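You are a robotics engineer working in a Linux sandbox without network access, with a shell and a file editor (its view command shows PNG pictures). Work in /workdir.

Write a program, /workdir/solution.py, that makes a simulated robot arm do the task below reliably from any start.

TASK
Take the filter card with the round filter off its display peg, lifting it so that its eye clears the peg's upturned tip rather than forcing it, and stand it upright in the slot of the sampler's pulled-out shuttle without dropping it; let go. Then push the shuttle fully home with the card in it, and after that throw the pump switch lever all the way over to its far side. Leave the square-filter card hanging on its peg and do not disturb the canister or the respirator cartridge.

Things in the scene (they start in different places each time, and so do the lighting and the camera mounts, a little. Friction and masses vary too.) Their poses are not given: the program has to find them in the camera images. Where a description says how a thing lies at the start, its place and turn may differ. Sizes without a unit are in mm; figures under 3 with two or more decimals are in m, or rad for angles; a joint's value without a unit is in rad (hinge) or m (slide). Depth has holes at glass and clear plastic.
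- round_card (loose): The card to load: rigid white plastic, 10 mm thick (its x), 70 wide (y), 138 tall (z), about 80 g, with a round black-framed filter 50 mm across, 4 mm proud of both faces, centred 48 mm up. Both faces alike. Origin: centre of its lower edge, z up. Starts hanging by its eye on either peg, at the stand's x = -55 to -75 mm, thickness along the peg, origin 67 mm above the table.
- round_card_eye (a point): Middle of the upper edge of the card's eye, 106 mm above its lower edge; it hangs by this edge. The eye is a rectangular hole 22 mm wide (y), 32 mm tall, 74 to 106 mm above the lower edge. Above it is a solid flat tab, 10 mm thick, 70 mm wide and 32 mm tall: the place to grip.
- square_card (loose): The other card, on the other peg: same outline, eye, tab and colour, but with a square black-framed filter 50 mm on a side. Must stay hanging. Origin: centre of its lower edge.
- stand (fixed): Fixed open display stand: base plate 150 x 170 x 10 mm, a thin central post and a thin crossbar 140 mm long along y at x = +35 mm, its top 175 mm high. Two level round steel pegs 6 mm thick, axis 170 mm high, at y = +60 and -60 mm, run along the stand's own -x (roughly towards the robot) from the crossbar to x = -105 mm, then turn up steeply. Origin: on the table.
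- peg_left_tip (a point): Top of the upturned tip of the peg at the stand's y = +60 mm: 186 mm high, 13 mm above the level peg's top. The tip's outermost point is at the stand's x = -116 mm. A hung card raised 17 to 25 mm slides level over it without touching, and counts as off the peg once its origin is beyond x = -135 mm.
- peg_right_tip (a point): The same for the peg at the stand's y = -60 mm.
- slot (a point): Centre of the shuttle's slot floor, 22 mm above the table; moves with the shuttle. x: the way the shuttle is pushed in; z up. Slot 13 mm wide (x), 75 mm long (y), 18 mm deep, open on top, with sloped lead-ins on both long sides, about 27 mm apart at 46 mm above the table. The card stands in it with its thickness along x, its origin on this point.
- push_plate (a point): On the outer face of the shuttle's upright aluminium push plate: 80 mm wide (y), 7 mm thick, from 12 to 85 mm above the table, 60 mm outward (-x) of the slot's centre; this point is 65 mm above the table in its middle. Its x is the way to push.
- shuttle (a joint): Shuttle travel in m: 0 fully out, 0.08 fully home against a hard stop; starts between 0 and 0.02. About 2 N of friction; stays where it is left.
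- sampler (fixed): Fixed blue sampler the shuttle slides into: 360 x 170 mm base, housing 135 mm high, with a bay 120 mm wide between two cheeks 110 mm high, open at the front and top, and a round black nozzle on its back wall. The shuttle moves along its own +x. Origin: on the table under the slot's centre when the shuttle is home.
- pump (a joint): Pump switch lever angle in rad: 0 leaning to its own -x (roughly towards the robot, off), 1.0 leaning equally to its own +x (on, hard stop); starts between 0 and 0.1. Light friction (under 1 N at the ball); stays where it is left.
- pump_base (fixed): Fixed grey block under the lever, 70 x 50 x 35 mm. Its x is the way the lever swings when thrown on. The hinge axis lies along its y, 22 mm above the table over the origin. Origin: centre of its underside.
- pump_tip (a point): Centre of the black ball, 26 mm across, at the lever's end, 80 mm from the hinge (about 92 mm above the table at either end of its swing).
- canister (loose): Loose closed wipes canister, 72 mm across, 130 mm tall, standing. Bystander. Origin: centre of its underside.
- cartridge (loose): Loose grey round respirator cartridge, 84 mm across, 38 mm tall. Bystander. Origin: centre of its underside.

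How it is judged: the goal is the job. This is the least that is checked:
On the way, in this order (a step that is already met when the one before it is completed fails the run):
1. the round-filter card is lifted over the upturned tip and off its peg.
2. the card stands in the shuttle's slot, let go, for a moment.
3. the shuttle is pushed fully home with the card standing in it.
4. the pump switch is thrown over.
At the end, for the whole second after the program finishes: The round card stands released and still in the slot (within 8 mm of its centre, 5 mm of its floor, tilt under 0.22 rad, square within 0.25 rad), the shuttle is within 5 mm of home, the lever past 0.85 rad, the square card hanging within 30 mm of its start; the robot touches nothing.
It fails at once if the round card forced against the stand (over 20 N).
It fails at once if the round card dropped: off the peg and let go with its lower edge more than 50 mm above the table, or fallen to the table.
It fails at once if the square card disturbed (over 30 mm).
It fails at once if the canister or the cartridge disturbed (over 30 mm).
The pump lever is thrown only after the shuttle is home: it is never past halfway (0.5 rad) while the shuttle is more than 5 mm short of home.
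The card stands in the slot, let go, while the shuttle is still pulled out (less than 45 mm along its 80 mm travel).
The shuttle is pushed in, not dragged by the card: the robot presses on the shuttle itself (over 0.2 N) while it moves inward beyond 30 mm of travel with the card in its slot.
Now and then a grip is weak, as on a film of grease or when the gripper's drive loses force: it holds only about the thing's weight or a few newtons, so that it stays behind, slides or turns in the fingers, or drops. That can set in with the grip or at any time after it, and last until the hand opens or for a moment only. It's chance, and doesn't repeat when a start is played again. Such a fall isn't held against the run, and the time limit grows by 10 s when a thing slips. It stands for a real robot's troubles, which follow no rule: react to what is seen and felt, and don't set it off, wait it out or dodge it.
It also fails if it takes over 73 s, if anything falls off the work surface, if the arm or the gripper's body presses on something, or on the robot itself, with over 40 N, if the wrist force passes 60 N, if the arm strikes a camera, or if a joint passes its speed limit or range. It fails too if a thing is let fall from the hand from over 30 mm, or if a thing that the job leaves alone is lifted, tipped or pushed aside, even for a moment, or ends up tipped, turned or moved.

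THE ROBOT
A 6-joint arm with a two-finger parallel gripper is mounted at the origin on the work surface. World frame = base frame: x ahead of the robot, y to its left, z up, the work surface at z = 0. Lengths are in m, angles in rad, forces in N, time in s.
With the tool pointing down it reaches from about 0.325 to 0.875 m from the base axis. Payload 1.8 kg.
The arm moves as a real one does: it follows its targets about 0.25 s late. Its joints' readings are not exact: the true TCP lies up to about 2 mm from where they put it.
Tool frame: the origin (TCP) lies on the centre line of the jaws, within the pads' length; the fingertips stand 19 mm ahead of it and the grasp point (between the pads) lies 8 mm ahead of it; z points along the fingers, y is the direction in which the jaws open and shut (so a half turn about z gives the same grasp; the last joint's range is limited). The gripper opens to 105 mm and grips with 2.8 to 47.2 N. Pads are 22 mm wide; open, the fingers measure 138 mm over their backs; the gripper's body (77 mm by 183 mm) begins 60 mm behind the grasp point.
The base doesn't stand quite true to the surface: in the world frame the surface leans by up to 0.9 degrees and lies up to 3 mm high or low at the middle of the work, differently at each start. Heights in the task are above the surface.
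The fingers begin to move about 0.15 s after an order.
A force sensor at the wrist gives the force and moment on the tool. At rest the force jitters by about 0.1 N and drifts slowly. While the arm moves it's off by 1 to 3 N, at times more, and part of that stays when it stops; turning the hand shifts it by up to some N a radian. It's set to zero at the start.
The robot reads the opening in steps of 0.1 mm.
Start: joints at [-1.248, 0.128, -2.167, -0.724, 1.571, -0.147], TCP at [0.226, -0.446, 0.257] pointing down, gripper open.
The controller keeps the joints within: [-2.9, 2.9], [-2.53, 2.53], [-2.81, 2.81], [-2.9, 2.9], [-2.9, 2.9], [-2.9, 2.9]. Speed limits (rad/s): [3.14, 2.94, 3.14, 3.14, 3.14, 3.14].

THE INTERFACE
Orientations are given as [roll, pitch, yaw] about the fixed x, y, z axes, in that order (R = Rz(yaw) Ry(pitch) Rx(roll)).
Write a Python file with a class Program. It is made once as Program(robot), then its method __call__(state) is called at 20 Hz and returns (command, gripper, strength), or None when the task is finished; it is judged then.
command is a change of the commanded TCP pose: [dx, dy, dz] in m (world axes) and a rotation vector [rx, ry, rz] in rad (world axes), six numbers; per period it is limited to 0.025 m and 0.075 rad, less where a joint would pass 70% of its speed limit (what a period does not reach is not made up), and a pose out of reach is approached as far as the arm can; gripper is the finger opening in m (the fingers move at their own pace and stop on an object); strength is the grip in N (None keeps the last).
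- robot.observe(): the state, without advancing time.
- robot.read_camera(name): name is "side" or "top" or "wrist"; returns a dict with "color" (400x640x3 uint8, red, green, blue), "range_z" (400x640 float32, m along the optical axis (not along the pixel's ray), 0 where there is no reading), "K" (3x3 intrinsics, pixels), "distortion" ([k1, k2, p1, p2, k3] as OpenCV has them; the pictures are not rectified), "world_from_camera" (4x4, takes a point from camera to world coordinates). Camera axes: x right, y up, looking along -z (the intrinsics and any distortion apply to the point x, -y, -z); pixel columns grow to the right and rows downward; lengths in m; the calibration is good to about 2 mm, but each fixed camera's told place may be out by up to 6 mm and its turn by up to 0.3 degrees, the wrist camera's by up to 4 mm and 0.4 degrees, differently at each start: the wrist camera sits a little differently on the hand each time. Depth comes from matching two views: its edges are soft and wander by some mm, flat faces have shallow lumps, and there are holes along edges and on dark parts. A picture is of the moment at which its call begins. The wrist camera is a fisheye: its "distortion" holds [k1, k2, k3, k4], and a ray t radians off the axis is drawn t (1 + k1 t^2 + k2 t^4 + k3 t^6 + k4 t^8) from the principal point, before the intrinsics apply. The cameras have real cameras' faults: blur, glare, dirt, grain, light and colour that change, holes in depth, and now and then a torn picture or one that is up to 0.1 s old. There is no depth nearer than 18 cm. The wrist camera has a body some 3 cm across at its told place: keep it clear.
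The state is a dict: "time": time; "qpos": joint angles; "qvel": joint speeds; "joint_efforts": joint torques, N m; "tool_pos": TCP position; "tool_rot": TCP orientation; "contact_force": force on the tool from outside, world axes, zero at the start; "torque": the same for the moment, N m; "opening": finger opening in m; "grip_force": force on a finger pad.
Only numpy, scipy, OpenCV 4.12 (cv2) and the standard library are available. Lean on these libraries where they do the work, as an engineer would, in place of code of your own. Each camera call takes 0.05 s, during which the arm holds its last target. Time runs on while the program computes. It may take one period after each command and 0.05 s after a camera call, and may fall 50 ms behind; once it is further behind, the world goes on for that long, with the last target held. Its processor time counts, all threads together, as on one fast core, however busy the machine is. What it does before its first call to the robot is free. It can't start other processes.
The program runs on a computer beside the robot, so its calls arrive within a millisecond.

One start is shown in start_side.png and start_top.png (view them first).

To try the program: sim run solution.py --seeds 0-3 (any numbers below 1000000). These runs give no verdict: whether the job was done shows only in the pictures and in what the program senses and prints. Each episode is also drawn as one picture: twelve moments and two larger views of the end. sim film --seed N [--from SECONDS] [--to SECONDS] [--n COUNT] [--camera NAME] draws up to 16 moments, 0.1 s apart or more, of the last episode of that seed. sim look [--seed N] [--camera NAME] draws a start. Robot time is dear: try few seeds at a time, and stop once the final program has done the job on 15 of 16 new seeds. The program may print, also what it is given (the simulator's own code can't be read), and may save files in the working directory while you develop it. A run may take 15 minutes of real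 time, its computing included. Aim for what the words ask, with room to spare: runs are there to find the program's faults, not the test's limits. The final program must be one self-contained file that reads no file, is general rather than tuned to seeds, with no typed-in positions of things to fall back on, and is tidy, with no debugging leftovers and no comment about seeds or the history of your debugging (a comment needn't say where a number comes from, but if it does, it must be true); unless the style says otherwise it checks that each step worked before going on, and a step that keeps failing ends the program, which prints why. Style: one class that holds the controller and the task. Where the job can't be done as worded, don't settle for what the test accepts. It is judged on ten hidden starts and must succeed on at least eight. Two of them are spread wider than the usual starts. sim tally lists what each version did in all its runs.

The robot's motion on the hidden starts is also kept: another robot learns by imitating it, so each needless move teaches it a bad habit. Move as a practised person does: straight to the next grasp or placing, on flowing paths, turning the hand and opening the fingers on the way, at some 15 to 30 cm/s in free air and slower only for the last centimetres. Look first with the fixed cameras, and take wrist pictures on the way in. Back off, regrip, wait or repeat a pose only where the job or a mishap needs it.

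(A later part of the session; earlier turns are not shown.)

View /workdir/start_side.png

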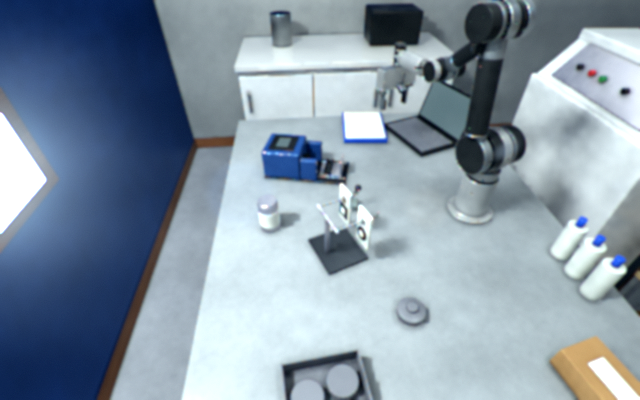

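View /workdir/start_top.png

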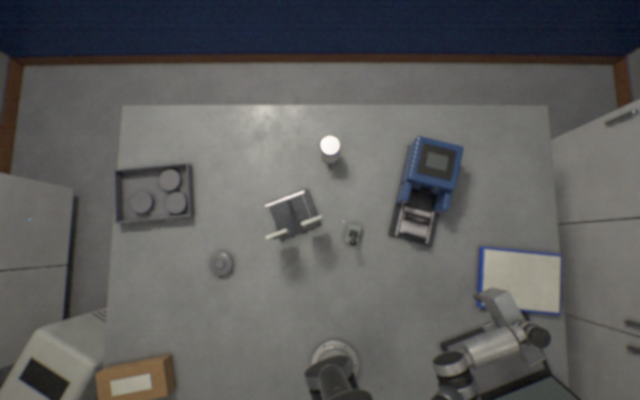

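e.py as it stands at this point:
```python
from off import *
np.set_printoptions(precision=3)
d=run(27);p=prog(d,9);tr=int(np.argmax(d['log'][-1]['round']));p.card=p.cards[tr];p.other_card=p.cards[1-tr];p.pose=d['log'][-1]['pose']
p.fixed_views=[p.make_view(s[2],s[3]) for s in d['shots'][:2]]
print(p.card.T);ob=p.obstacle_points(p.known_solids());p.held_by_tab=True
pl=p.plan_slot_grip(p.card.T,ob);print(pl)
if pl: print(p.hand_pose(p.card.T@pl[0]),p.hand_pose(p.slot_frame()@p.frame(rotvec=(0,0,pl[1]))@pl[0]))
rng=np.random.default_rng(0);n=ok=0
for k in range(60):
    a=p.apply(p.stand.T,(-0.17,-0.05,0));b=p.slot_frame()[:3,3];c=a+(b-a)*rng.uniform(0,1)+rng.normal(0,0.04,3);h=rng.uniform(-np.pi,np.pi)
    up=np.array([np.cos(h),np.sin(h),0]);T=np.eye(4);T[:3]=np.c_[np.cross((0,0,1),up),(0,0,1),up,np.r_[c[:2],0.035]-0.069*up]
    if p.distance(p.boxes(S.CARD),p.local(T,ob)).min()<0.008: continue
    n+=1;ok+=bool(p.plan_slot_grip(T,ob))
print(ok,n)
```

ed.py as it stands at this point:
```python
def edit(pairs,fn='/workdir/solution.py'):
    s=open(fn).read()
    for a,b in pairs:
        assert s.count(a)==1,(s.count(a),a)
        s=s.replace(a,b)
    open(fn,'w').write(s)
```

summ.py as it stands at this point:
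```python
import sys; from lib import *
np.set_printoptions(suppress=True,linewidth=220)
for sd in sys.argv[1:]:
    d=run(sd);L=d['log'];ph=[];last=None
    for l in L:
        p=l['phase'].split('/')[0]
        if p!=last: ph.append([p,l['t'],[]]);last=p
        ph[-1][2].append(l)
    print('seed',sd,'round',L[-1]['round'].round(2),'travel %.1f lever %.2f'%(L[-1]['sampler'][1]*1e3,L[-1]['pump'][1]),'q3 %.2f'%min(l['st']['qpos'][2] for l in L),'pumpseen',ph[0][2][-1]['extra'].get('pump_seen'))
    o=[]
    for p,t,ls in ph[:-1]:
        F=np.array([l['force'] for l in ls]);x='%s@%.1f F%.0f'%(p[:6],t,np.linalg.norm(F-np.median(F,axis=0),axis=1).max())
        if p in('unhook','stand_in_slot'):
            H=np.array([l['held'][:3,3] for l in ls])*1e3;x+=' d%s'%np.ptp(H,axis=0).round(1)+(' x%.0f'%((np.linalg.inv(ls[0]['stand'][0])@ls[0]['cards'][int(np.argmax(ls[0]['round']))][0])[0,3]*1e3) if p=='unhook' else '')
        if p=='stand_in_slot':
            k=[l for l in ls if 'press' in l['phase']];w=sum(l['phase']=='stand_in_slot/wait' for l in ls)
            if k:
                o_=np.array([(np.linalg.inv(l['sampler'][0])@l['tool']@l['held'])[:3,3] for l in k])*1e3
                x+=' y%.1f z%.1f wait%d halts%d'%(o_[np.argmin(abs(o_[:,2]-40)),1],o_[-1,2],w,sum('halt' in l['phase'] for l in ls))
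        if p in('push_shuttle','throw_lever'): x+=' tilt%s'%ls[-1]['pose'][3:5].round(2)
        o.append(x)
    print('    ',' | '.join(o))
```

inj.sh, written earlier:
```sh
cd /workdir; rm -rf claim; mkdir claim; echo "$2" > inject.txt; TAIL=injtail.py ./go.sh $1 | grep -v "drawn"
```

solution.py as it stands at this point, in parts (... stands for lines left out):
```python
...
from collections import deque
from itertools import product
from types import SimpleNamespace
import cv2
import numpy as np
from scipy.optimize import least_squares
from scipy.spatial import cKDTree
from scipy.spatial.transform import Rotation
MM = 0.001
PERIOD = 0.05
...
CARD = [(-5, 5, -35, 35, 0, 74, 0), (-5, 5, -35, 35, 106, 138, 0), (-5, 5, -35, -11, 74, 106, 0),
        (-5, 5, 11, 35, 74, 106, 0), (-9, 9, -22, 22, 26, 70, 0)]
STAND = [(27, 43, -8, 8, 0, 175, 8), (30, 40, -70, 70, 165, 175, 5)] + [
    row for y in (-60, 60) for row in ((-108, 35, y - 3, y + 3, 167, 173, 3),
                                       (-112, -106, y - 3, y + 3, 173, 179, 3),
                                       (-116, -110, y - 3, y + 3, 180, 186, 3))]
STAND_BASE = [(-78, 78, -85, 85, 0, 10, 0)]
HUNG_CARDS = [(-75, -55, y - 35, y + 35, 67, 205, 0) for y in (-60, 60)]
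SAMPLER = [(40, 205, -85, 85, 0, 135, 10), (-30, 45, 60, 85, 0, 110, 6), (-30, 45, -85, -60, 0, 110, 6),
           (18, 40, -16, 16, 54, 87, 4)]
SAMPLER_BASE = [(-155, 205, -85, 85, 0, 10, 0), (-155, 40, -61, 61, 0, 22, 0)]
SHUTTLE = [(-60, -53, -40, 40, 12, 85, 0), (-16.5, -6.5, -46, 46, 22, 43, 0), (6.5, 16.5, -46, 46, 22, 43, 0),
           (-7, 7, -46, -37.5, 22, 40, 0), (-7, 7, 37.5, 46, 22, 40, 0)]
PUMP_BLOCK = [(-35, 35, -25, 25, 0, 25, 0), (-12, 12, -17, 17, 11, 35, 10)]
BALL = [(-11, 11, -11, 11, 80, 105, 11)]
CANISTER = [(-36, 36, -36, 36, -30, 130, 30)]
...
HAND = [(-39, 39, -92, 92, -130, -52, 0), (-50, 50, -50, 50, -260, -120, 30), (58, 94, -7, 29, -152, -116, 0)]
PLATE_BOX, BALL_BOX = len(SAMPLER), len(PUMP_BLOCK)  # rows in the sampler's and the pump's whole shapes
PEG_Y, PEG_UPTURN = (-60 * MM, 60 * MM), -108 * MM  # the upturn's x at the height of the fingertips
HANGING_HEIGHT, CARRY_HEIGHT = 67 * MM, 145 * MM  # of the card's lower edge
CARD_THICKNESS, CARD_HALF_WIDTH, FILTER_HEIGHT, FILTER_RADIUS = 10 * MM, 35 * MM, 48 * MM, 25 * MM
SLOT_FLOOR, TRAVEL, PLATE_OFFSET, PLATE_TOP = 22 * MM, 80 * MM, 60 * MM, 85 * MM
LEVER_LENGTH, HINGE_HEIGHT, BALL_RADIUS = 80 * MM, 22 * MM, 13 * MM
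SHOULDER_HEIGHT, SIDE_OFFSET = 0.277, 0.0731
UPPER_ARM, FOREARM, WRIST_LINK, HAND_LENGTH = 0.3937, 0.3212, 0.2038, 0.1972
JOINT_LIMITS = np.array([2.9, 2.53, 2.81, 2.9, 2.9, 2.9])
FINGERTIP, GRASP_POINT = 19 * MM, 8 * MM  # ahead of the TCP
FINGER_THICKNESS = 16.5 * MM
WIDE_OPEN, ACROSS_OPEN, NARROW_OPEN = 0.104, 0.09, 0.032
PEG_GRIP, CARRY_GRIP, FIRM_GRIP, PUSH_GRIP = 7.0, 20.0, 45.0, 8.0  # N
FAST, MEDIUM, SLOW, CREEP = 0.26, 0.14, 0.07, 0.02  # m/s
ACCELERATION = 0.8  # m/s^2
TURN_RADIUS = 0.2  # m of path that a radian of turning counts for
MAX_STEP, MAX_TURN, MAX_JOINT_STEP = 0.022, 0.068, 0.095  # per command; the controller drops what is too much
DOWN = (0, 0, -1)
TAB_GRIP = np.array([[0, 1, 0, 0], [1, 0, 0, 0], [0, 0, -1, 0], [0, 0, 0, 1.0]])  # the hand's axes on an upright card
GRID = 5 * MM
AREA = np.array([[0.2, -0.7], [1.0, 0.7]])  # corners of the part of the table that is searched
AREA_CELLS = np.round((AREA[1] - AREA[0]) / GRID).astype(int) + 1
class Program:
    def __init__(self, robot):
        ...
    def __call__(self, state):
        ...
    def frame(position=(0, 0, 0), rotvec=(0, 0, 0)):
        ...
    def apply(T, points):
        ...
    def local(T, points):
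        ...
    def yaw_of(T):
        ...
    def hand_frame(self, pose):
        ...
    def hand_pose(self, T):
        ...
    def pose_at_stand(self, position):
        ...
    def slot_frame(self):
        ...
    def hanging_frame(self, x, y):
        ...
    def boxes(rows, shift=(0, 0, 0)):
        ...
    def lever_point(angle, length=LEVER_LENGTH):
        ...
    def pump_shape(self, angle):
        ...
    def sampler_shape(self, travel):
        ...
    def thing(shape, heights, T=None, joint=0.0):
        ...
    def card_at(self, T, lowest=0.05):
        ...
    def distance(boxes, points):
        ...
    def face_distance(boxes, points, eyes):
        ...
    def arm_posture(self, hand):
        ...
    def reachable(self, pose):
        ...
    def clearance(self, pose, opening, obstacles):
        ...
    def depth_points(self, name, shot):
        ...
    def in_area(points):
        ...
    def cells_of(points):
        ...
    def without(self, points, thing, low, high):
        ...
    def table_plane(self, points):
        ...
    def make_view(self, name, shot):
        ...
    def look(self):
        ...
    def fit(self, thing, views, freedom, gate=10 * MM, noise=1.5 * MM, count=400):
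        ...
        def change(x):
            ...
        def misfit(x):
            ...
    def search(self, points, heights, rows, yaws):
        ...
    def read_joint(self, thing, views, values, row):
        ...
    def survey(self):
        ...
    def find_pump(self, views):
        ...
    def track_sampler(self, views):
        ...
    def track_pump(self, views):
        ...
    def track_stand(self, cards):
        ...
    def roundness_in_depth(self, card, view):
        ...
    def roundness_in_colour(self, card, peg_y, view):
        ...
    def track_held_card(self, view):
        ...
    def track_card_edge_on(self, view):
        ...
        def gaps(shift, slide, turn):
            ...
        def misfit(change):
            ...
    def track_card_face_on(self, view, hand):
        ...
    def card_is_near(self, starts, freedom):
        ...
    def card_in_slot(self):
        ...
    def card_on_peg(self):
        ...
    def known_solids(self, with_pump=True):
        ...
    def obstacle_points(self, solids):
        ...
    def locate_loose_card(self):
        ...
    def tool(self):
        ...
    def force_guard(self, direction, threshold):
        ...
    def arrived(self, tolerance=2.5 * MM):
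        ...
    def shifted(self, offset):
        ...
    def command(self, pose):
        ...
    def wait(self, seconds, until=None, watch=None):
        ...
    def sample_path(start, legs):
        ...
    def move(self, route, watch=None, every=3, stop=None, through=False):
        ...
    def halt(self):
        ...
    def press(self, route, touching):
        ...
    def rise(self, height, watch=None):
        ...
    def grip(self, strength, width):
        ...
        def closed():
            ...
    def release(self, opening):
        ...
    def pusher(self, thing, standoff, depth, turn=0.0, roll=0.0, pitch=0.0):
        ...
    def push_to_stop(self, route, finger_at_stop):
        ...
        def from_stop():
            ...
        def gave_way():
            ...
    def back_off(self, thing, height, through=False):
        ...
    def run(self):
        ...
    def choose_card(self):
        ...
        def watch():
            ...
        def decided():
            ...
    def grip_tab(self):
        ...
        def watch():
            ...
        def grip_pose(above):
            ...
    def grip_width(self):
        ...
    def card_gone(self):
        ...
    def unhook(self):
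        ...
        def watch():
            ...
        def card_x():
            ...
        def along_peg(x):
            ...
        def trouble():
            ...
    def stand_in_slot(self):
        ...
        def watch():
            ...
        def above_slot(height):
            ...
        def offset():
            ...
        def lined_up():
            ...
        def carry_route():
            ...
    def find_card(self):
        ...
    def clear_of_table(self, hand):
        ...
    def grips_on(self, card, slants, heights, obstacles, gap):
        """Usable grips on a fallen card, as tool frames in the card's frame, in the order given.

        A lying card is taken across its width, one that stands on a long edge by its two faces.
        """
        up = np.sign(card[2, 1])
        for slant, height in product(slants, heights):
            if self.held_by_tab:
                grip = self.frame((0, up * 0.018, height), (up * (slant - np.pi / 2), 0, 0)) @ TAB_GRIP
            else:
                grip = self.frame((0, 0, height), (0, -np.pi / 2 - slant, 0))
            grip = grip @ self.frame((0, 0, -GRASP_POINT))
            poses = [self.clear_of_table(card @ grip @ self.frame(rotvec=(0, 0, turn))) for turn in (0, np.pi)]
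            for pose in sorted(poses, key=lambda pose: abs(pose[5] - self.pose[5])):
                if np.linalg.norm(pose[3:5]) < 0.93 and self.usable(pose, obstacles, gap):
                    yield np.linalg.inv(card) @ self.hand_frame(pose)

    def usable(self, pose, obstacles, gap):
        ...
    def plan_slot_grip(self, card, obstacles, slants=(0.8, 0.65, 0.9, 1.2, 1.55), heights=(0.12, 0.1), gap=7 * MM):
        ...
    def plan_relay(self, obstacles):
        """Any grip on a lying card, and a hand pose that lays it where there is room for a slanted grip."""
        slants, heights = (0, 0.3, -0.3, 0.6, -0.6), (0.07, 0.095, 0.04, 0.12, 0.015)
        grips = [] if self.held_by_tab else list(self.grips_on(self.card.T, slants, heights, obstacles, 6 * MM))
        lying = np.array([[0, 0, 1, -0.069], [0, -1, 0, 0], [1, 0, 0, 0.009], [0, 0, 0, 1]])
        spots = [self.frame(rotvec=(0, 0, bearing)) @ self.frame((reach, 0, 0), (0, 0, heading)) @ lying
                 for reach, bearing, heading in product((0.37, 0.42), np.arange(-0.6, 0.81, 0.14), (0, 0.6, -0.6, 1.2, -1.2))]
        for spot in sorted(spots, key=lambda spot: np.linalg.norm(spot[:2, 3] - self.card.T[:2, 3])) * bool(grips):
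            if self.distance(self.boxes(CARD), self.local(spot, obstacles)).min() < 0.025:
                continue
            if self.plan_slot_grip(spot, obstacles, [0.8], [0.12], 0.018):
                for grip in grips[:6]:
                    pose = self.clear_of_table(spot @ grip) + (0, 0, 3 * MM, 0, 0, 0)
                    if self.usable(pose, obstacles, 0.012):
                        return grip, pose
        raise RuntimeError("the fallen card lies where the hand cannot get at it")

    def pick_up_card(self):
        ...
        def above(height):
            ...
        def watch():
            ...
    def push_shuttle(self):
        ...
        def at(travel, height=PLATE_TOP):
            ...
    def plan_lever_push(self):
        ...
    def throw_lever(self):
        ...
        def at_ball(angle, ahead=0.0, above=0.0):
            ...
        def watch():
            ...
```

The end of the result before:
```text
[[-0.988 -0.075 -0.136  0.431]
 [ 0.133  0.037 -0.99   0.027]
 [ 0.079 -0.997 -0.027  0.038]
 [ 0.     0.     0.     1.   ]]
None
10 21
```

```bash
cd /workdir && cat >> e.py <<'E'
card=p.card.T;up=np.sign(card[2,1])
for sl in (0.8,0.65,0.9):
  for turn in (0,np.pi):
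    g=p.frame((0, up * 0.018, .12), (up * (sl - np.pi / 2), 0, 0)) @ S.TAB_GRIP@p.frame((0,0,-.008),(0,0,turn))
    q=p.clear_of_table(card@g);print(sl,turn,q,p.reachable(q),p.arm_posture(p.hand_frame(q))[0],'%.3f'%p.clearance(q,.09,ob))
    for t in (0,np.pi):
        q=p.hand_pose(p.slot_frame()@p.frame(rotvec=(0,0,t))@g);print('      ',t,q,p.reachable(q),'%.3f'%p.clearance(q,.09,ob))
E
python3 e.py | tail -18
```

```text
0.8 0 [ 0.415 -0.099  0.058  0.828 -0.051 -1.739] True [-0.699  0.564 -2.304 -0.718  2.213  0.839] 0.000
       0 [ 0.545 -0.218  0.148  0.77  -0.041  1.517] True 0.032
       3.141592653589793 [ 0.547 -0.171  0.148 -0.77   0.041 -1.624] True 0.032
0.8 3.141592653589793 [ 0.415 -0.099  0.058  0.828 -0.051  1.402] True [-0.699  0.564 -2.304 -0.718  2.213 -2.302] 0.000
       0 [ 0.545 -0.218  0.148  0.77  -0.041 -1.624] True 0.032
       3.141592653589793 [ 0.547 -0.171  0.148 -0.77   0.041  1.517] True 0.032
0.65 0 [ 0.416 -0.098  0.059  0.68  -0.024 -1.733] True [-0.657  0.559 -2.371 -0.918  2.117  0.948] 0.000
       0 [ 0.544 -0.219  0.147  0.919 -0.049  1.517] True 0.026
       3.141592653589793 [ 0.547 -0.17   0.147 -0.919  0.049 -1.624] True 0.026
0.65 3.141592653589793 [ 0.416 -0.098  0.059  0.68  -0.024  1.409] True [-0.657  0.559 -2.371 -0.918  2.117 -2.193] 0.000
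       0 [ 0.544 -0.219  0.147  0.919 -0.049 -1.624] True 0.026
       3.141592653589793 [ 0.547 -0.17   0.147 -0.919  0.049  1.517] True 0.026
0.9 0 [ 0.415 -0.099  0.058  0.926 -0.069 -1.744] True [-0.724  0.576 -2.25  -0.571  2.27   0.759] 0.000
       0 [ 0.545 -0.217  0.148  0.67  -0.036  1.517] True 0.037
       3.141592653589793 [ 0.547 -0.171  0.148 -0.67   0.036 -1.624] True 0.037
0.9 3.141592653589793 [ 0.415 -0.099  0.058  0.926 -0.069  1.397] True [-0.724  0.576 -2.25  -0.571  2.27  -2.383] 0.000
       0 [ 0.545 -0.217  0.148  0.67  -0.036 -1.624] True 0.037
       3.141592653589793 [ 0.547 -0.171  0.148 -0.67   0.036  1.517] True 0.037
```

```bash
cd /workdir && python3 - <<'E'
from ed import edit
edit([
("""        slants, heights = (0, 0.3, -0.3, 0.6, -0.6), (0.07, 0.095, 0.04, 0.12, 0.015)
        grips = [] if self.held_by_tab else list(self.grips_on(self.card.T, slants, heights, obstacles, 6 * MM))
        lying = np.array([[0, 0, 1, -0.069], [0, -1, 0, 0], [1, 0, 0, 0.009], [0, 0, 0, 1]])
""","""        if self.held_by_tab:
            up = np.sign(self.card.T[2, 1])
            heights, resting = (0.12,), [[0, 0, 1, -0.069], [up, 0, 0, 0], [0, up, 0, CARD_HALF_WIDTH], [0, 0, 0, 1]]
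        else:
            heights, resting = (0.07, 0.095, 0.04, 0.12, 0.015), [[0, 0, 1, -0.069], [0, -1, 0, 0], [1, 0, 0, 0.009], [0, 0, 0, 1]]
        grips = list(self.grips_on(self.card.T, (0, 0.3, -0.3, 0.6, -0.6), heights, obstacles, 6 * MM))
"""),
("(0, 0, heading)) @ lying","(0, 0, heading)) @ resting"),
('''"""Any grip on a lying card, and a hand pose that lays it where''','''"""Any grip on the card, and a hand pose that sets it down where'''),
])
E
cat >> e.py <<'E'
g,q=p.plan_relay(ob);print(p.hand_pose(p.card.T@g),q)
E
python3 e.py | tail -1; ./inj.sh 27 "unhook 1.1 0.3 0.013"; python3 summ.py 27
```

```text
[ 0.416 -0.093  0.061  0.037  0.075  1.436] [ 0.386 -0.063  0.064  0.     0.     1.902]
seed 27: ran (49.59 s, 0.84 s of it while the program computed)
  : {'wrist_N': 21.94, 'joint_speed': 0.48}
    INJECT ('unhook', 1.1, 0.3, 0.013)
1 run
seed 27 round [ 0.73 -0.13] travel 80.0 lever 1.00 q3 -2.67 pumpseen True
     choose@0.0 F3 | grip_t@2.1 F4 | unhook@4.7 F2 d[2.  1.9 7. ] x-69 | find_c@6.4 F2 | pick_u@8.5 F15 | find_c@17.9 F2 | pick_u@21.9 F3 | stand_@28.1 F8 d[5.5 3.3 5.3] y-1.1 z20.9 wait0 halts1 | push_s@35.1 F23 tilt[0. 0.] | throw_@42.8 F22 tilt[0. 0.]
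```

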